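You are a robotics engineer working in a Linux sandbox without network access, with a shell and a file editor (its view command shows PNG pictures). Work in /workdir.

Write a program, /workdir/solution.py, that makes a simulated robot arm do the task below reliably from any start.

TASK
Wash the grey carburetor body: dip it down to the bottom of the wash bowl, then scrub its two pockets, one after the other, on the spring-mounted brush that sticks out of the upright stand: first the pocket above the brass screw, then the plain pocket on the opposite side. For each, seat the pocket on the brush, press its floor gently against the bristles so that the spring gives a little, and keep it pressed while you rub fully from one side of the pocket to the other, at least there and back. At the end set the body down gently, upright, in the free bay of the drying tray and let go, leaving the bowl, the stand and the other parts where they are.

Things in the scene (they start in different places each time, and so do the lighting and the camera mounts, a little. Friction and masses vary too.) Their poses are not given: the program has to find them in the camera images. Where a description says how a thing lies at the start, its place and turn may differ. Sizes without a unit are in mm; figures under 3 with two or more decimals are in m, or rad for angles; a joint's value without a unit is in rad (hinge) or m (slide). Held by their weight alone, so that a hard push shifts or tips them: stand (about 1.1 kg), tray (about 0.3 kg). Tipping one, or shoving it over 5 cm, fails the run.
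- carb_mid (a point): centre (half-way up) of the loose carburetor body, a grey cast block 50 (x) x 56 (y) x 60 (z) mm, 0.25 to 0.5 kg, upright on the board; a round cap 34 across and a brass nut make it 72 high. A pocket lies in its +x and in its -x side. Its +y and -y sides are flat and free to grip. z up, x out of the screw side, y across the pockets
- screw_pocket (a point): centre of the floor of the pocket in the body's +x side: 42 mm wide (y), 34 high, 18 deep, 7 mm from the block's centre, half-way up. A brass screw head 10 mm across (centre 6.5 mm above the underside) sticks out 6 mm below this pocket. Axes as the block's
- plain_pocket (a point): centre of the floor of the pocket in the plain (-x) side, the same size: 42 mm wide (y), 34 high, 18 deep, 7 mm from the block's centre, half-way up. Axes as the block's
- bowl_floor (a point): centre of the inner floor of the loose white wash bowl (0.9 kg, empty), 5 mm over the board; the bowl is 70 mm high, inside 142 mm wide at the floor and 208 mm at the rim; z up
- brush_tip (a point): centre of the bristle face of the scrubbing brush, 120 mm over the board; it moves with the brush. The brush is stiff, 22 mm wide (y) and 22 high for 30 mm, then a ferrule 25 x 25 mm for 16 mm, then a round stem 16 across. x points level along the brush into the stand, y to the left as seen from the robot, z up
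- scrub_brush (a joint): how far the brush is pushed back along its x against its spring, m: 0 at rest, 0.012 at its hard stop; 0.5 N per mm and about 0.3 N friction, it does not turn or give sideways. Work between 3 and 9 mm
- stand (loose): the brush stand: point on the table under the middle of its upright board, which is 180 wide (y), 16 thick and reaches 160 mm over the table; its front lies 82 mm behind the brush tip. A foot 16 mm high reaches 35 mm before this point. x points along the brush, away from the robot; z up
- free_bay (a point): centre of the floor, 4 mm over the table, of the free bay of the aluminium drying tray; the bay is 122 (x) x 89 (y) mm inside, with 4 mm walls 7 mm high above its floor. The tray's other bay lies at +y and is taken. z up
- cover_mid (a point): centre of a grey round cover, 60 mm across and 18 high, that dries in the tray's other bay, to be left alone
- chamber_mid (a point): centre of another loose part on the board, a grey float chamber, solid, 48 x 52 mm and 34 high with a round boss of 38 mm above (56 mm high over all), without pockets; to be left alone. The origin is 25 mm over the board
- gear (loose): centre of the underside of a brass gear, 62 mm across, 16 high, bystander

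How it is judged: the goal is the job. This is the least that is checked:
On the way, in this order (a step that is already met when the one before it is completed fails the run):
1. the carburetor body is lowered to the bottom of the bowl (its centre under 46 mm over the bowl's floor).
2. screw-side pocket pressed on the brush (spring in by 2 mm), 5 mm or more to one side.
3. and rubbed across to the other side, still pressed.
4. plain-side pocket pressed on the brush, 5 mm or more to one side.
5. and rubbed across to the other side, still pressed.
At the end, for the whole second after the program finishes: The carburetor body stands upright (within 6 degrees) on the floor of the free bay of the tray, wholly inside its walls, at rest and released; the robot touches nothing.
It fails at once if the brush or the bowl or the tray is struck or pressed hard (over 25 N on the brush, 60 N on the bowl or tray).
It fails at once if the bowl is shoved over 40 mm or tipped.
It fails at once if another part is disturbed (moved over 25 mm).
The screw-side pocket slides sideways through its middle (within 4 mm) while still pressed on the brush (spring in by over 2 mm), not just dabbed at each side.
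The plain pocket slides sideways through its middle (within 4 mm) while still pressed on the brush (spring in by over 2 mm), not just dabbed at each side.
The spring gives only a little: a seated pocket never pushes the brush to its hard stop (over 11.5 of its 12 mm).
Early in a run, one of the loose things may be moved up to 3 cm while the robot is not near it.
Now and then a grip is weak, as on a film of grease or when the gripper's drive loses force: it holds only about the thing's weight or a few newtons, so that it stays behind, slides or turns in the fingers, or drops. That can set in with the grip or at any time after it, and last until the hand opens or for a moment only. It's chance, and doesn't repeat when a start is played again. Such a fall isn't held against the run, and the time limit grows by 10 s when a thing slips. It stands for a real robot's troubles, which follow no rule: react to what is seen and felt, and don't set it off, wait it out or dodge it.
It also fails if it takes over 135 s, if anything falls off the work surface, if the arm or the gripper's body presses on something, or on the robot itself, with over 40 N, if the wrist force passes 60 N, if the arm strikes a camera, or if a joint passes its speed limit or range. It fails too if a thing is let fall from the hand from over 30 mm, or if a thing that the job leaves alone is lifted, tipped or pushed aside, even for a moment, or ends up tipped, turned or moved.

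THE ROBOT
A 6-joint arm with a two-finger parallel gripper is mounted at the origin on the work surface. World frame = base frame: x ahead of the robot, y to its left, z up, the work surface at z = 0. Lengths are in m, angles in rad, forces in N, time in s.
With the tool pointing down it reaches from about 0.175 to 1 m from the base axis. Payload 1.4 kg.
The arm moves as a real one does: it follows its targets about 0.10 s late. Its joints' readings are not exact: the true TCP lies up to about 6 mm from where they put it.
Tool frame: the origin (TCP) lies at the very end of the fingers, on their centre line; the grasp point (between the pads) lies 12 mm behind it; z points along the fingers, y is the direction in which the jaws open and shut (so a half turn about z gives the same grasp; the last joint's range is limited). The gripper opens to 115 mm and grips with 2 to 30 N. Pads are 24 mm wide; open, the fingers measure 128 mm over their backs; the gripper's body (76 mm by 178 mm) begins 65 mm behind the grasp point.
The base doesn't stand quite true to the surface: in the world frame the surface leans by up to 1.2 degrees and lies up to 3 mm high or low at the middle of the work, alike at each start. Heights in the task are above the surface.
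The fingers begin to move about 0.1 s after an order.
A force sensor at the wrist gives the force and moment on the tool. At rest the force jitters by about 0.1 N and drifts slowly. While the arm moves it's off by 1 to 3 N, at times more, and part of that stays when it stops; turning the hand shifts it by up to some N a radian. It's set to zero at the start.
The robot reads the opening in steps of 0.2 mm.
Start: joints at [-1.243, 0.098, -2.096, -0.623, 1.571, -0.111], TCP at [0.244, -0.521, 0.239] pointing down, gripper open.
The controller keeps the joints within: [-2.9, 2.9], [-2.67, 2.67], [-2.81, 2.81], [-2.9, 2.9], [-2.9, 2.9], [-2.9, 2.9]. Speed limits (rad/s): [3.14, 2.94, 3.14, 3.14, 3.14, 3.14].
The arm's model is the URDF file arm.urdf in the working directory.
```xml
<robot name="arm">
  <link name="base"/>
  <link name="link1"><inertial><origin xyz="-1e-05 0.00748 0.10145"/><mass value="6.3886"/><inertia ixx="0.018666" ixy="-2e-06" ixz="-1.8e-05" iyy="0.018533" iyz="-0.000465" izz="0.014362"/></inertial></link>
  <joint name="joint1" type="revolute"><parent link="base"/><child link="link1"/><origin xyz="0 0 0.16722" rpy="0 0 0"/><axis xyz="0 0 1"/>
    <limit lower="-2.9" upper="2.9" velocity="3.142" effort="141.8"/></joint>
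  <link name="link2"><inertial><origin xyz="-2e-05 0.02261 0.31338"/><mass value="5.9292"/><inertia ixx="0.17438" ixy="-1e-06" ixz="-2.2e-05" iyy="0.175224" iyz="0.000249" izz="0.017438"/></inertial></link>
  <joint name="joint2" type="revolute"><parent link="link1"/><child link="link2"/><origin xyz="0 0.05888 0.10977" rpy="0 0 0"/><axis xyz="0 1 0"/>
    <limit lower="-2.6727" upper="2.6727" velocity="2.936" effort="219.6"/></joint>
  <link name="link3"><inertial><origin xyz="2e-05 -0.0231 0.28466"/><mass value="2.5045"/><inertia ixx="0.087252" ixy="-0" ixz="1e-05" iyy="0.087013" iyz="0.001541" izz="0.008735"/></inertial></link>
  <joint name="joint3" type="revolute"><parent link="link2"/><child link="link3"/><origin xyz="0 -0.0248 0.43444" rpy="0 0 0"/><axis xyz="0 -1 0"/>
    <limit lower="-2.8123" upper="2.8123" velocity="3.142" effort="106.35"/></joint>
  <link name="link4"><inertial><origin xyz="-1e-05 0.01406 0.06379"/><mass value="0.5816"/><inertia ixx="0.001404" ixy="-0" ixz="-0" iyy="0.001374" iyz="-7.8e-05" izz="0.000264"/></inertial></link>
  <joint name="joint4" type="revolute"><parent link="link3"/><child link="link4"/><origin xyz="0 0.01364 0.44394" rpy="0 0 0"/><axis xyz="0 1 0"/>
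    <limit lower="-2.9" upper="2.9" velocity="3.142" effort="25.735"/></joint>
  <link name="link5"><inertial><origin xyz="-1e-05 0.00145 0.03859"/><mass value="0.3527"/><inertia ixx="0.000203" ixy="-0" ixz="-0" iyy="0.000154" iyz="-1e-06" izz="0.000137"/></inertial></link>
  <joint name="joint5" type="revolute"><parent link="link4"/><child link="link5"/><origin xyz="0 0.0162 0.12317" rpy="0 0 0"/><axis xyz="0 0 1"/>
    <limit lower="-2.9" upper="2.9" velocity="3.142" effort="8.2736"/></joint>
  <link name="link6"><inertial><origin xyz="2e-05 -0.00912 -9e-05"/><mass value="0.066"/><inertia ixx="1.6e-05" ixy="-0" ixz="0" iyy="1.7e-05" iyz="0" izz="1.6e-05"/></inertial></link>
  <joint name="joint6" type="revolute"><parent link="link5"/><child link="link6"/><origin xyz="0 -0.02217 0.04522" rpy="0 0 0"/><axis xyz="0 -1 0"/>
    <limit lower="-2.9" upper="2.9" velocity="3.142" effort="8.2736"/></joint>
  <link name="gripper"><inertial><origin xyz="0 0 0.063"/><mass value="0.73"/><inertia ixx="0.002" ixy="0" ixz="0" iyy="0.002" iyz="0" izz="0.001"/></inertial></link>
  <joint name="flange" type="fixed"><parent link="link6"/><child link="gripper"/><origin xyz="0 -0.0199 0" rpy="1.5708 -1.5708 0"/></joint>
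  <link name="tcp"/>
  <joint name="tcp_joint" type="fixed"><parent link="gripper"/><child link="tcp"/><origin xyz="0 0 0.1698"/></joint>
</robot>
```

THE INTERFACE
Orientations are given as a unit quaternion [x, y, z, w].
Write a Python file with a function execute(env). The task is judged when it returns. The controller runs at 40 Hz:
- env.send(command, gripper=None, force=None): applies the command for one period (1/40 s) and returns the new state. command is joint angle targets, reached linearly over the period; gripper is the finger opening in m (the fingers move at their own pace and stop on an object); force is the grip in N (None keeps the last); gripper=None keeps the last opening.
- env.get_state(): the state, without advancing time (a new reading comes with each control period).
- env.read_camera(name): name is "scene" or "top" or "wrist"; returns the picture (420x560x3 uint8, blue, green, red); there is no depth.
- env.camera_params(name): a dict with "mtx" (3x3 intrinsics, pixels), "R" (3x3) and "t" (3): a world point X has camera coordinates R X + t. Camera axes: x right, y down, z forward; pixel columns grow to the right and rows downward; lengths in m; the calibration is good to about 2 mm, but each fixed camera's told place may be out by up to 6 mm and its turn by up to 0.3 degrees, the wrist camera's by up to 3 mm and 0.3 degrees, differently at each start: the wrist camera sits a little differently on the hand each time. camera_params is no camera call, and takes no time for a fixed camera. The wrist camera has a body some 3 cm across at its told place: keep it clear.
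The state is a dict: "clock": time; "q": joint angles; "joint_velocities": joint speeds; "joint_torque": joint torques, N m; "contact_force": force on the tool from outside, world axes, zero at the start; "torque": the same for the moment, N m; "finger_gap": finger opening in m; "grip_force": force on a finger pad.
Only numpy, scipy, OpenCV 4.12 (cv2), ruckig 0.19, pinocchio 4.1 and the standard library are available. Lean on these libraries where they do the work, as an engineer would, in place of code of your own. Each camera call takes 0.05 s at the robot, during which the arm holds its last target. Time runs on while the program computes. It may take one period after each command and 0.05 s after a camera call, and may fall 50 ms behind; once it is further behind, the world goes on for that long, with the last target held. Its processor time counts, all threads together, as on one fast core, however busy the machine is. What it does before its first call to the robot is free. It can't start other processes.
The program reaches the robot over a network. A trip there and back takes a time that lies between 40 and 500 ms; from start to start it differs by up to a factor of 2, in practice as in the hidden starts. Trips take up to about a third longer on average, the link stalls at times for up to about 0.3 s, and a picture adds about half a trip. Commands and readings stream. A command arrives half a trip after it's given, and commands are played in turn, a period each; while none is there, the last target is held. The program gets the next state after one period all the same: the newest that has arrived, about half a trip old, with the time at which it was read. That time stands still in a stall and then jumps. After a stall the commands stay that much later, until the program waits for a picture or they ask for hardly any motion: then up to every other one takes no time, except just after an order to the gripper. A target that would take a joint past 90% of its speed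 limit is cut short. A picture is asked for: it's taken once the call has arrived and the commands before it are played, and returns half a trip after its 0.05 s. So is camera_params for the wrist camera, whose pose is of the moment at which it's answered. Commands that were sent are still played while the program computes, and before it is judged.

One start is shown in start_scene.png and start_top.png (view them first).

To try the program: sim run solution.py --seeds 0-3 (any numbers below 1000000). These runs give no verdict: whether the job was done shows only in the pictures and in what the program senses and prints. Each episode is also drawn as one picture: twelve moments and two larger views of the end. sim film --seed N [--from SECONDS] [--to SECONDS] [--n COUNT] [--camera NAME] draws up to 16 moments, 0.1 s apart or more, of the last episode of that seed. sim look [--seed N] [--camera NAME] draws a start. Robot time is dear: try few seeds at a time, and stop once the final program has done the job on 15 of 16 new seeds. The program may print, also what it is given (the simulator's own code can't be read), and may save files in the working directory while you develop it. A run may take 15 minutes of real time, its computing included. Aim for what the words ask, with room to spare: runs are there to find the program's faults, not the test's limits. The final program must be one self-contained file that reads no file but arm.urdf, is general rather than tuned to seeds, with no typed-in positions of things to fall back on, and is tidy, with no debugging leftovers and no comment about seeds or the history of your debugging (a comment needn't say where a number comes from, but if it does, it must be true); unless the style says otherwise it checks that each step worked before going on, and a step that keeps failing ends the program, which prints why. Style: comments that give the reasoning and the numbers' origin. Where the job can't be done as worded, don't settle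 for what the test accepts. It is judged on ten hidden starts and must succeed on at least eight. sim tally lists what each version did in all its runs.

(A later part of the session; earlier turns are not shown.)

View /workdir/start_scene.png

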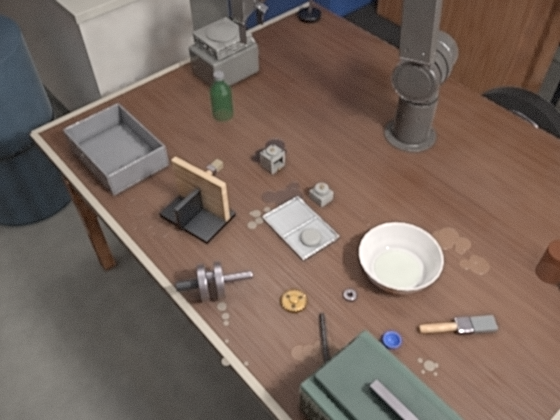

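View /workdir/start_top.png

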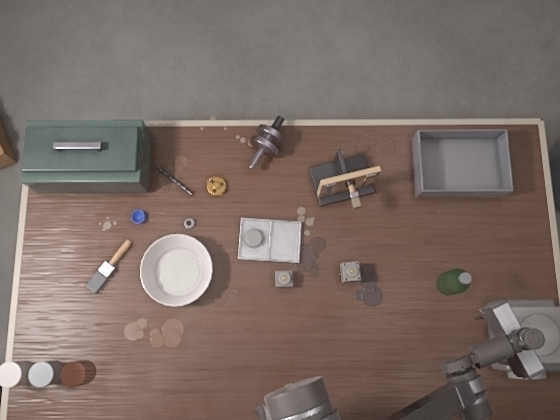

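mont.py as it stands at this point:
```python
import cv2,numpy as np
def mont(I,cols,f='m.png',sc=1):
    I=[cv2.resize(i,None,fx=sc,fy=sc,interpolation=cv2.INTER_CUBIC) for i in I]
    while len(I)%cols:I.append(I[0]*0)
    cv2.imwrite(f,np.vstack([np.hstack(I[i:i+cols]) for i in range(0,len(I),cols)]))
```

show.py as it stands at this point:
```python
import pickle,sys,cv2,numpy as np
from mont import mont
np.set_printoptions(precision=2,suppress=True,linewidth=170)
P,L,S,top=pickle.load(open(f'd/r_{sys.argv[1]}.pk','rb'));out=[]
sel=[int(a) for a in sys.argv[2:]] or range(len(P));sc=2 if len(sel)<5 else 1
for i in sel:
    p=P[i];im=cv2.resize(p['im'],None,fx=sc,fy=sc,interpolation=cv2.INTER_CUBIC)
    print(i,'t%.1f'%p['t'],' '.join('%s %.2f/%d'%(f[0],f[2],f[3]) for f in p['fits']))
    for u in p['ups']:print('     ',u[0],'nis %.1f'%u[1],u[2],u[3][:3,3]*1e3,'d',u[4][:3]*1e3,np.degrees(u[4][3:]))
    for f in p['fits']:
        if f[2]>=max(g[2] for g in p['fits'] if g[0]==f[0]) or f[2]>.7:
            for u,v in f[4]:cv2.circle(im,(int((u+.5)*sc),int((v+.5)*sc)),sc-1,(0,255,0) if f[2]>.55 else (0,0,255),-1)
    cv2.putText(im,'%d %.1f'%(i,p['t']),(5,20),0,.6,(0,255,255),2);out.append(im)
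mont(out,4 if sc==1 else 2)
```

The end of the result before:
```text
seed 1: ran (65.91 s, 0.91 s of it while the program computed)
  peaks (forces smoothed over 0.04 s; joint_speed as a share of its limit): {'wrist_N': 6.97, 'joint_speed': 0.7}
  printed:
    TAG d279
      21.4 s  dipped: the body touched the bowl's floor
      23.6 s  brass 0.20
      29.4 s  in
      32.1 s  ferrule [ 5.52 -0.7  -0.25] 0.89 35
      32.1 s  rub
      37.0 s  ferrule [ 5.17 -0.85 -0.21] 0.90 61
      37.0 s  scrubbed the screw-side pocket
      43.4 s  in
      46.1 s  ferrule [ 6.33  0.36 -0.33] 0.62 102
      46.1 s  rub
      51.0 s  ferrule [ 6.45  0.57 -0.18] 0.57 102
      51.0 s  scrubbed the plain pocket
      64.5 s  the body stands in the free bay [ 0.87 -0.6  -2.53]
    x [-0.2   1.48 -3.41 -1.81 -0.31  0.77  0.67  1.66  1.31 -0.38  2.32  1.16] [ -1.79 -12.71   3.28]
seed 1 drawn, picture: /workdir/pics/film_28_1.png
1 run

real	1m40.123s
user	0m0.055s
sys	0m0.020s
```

```bash
cd /workdir; python3 show.py d279; cat > plot.py <<'E'
import pickle,sys,cv2,numpy as np
P,L,S,top=pickle.load(open(f'd/r_{sys.argv[1]}.pk','rb'))
t=np.array([l['clock'] for l in L]);t0,t1=(float(sys.argv[2]),float(sys.argv[3])) if len(sys.argv)>2 else (0,t[-1])
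m=(t>=t0)&(t<=t1);W,H=1800,230
g=lambda k:np.array([l[k] for l in L])[m]
tcp=g('tcp')[:,:3,3]*1e3
rows=[('force',g('contact_force')),('torque',g('torque')),('tcp-mid',tcp-np.median(tcp,0)),('gap,grip',np.c_[g('finger_gap')*1e3,g('grip_force')])];out=[]
for n,d in rows:
    im=np.full((H,W,3),255,np.uint8);lo,hi=d.min(),d.max()+1e-6;X=(t[m]-t0)/(t1-t0)*(W-1);Y=lambda v:H-10-(v-lo)/(hi-lo)*(H-20)
    st=10**np.floor(np.log10((hi-lo)/2.5))
    st*=2 if (hi-lo)/st>12 else 1
    for v in np.arange(np.ceil(lo/st)*st,hi,st):cv2.line(im,(0,int(Y(v))),(W,int(Y(v))),(220,)*3);cv2.putText(im,'%.3g'%v,(0,int(Y(v))),0,.4,0)
    for s in np.arange(np.ceil(t0),t1,1 if t1-t0<40 else 5):x=int((s-t0)/(t1-t0)*W);cv2.line(im,(x,0),(x,H),(220,)*3);cv2.putText(im,'%d'%s,(x,H-2),0,.4,0)
    for k in range(d.shape[1]):cv2.polylines(im,[np.c_[X,Y(d[:,k])].astype(np.int32)],0,[(0,0,255),(0,150,0),(255,0,0)][k])
    cv2.putText(im,n,(60,15),0,.5,0);out.append(im)
cv2.imwrite('p.png',np.vstack(out))
E
python3 plot.py d279
```

View /workdir/m.png

View /workdir/p.png

```text
0 t3.8 stand 0.78/122
      stand nis 1.2 True [ 678.76 -184.98    0.05] d [-0.55 -1.07  0.05] [ 0.01  0.   -0.12]
1 t5.6 body 0.83/157 body 0.63/134 chamber 0.51/90 chamber 0.45/91 body 0.56/174 body 0.43/174 chamber 0.84/96 chamber 0.61/93
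      body nis 2.5 True [ 508.28 -151.93    0.12] d [-0.93 -0.54  0.12] [0.02 0.01 0.  ]
      chamber nis 0.5 True [461.09   9.47   0.06] d [-1.19  0.02  0.06] [-0.   -0.    0.05]
2 t8.5 body 0.86/157
      body nis 3.1 True [ 508.54 -154.26    0.03] d [ 0.51 -2.42 -0.07] [-0.01  0.   -0.  ]
3 t15.5 bowl 1.00/46 body 0.83/150
      bowl nis 1.0 True [487.53 396.09   0.08] d [-0.87  0.24  0.08] [-0. -0. -0.]
      held nis 0.5 True [-0.68  0.01 19.25] d [-0.68  0.01  0.25] [ 0.18 -0.42  0.11]
4 t18.1 body 0.85/151
      held nis 0.9 True [-0.47  0.01 19.2 ] d [ 0.2   0.01 -0.05] [-0.1   0.18 -0.03]
5 t23.6 body 0.73/151
      held nis 0.2 True [-0.47  0.01 19.19] d [ 0.01  0.   -0.01] [0.01 0.04 0.02]
6 t26.7 stand 0.66/143 body 0.85/151
      stand nis 2.6 True [ 677.74 -185.43   -0.06] d [ 1.07 -0.52 -0.03] [-0.   -0.02 -0.03]
      held nis 3.9 True [ 0.97  0.02 18.85] d [ 0.69  0.01 -0.44] [ 0.02 -0.05 -0.08]
7 t29.3 body 0.89/150
      held nis 2.8 True [ 0.83  0.05 19.18] d [-0.14  0.03  0.33] [-0.05 -0.01 -0.05]
8 t32.1 body 0.87/150 ferrule 0.89/35
      held nis 1.9 True [ 0.82  0.08 19.16] d [-0.01  0.02 -0.02] [-0.03 -0.02 -0.05]
9 t37.0 body 0.83/150 ferrule 0.90/61
      held nis 1.6 True [ 0.81  0.09 19.19] d [-0.01  0.01  0.03] [-0.02  0.01 -0.04]
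10 t41.1 stand 0.68/143 body 0.85/150
      stand nis 13.6 True [ 679.02 -185.82   -0.12] d [ 1.12 -0.37 -0.06] [-0.01 -0.03  0.1 ]
      held nis 1.8 True [-0.17  0.1  19.26] d [-0.57  0.   -0.08] [-0.03 -0.42 -0.02]
11 t43.1 body 0.79/150 stand 0.57/87 stand 0.62/87
      held nis 1.2 True [-0.27  0.11 19.2 ] d [-0.1   0.01 -0.06] [-0.02 -0.19 -0.01]
      stand nis 53.6 False [ 679.05 -185.82   -0.13] d [0. 0. 0.] [-0.  0. -0.]
      stand nis 42.3 True [ 678.13 -188.61   -1.51] d [-1.63  0.31 -1.51] [ 0.   -0.09 -0.26]
12 t46.1 body 0.75/150 ferrule 0.62/102
      held nis 1.1 True [-0.33  0.11 18.89] d [-0.13  0.    0.11] [-0.02 -0.04 -0.01]
13 t51.0 body 0.73/150 ferrule 0.57/102
      held nis 1.0 True [-0.2   0.11 18.85] d [ 0.12  0.   -0.04] [-0.02  0.09 -0.01]
14 t54.5 tray 0.94/85 body 0.73/152
      tray nis 2.5 True [678.67  25.27   0.39] d [0.11 0.03 0.39] [ 0.02  0.   -0.02]
      held nis 3.6 True [ 0.23  0.12 19.02] d [ 0.45  0.02 -0.02] [-0.03  0.7  -0.03]
15 t57.6 body 0.76/153
      held nis 0.8 True [-0.13  0.12 19.56] d [-0.36 -0.    0.54] [ 0.   -0.39 -0.01]
16 t64.5 body 0.81/108
```

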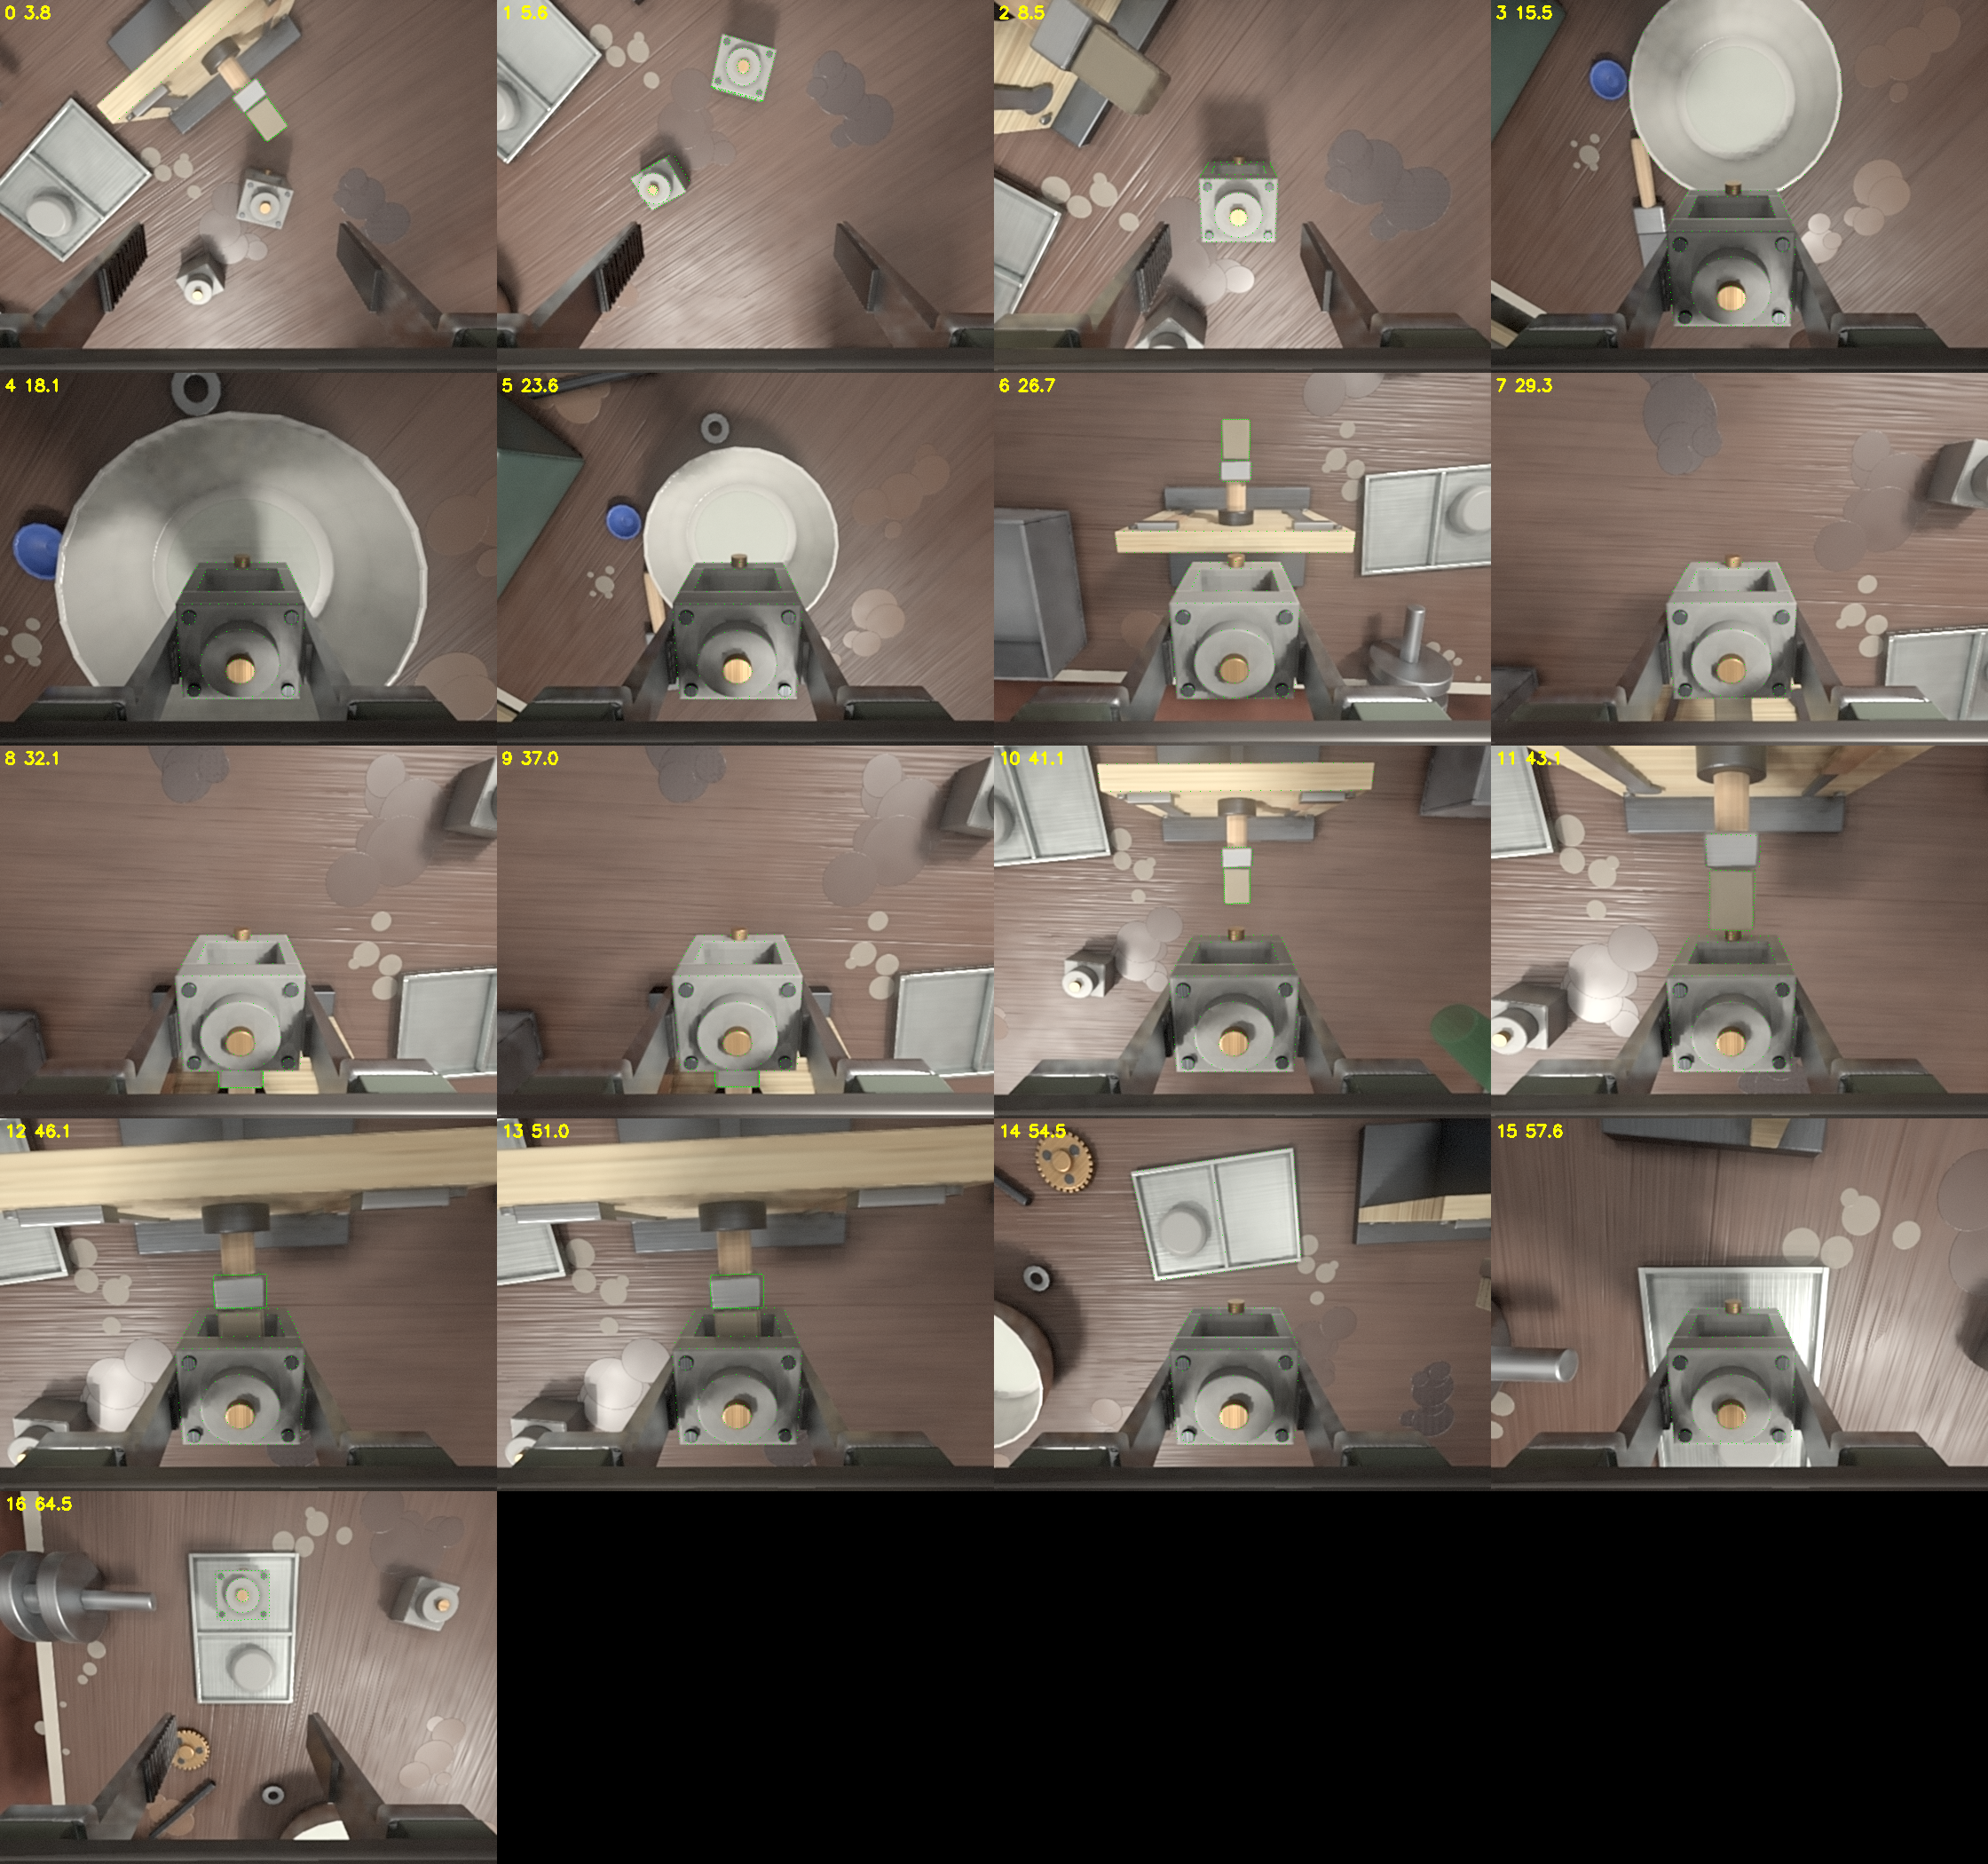

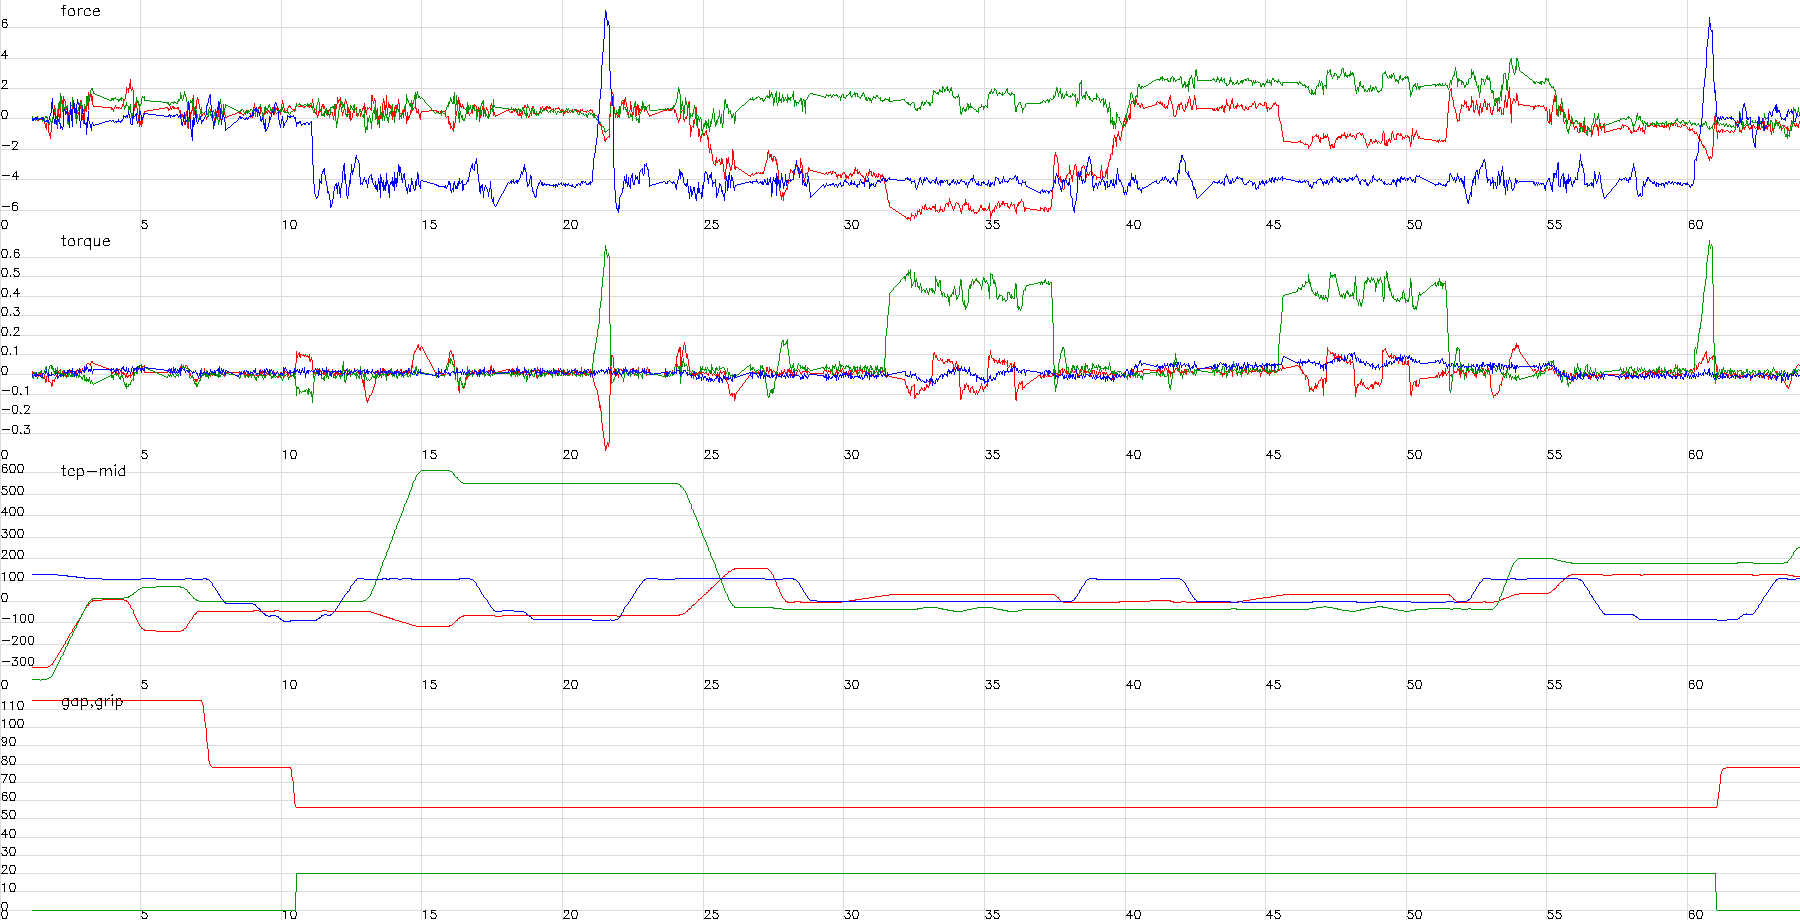

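```bash
cd /workdir; cat > zoom.py <<'E'
import pickle,sys,cv2,numpy as np
from mont import mont
out=[]
for a in sys.argv[1:]:
    tag,i,x,y=a.split(',');p=pickle.load(open(f'd/r_{tag}.pk','rb'))[0][int(i)];x=int(x);y=int(y);sc=5
    im=cv2.resize(p['im'][y:y+180,x:x+190],None,fx=sc,fy=sc,interpolation=cv2.INTER_CUBIC)
    for f in p['fits']:
        if f[2]>=max(g[2] for g in p['fits'] if g[0]==f[0]):
            for u,v in f[4]:cv2.circle(im,(int((u-x+.5)*sc),int((v-y+.5)*sc)),2,(0,255,0),-1)
    out.append(im)
mont(out,2)
E
python3 zoom.py d279,5,180,195 d279,11,180,60 d279,10,180,10 d279,6,180,40
```

View /workdir/m.png

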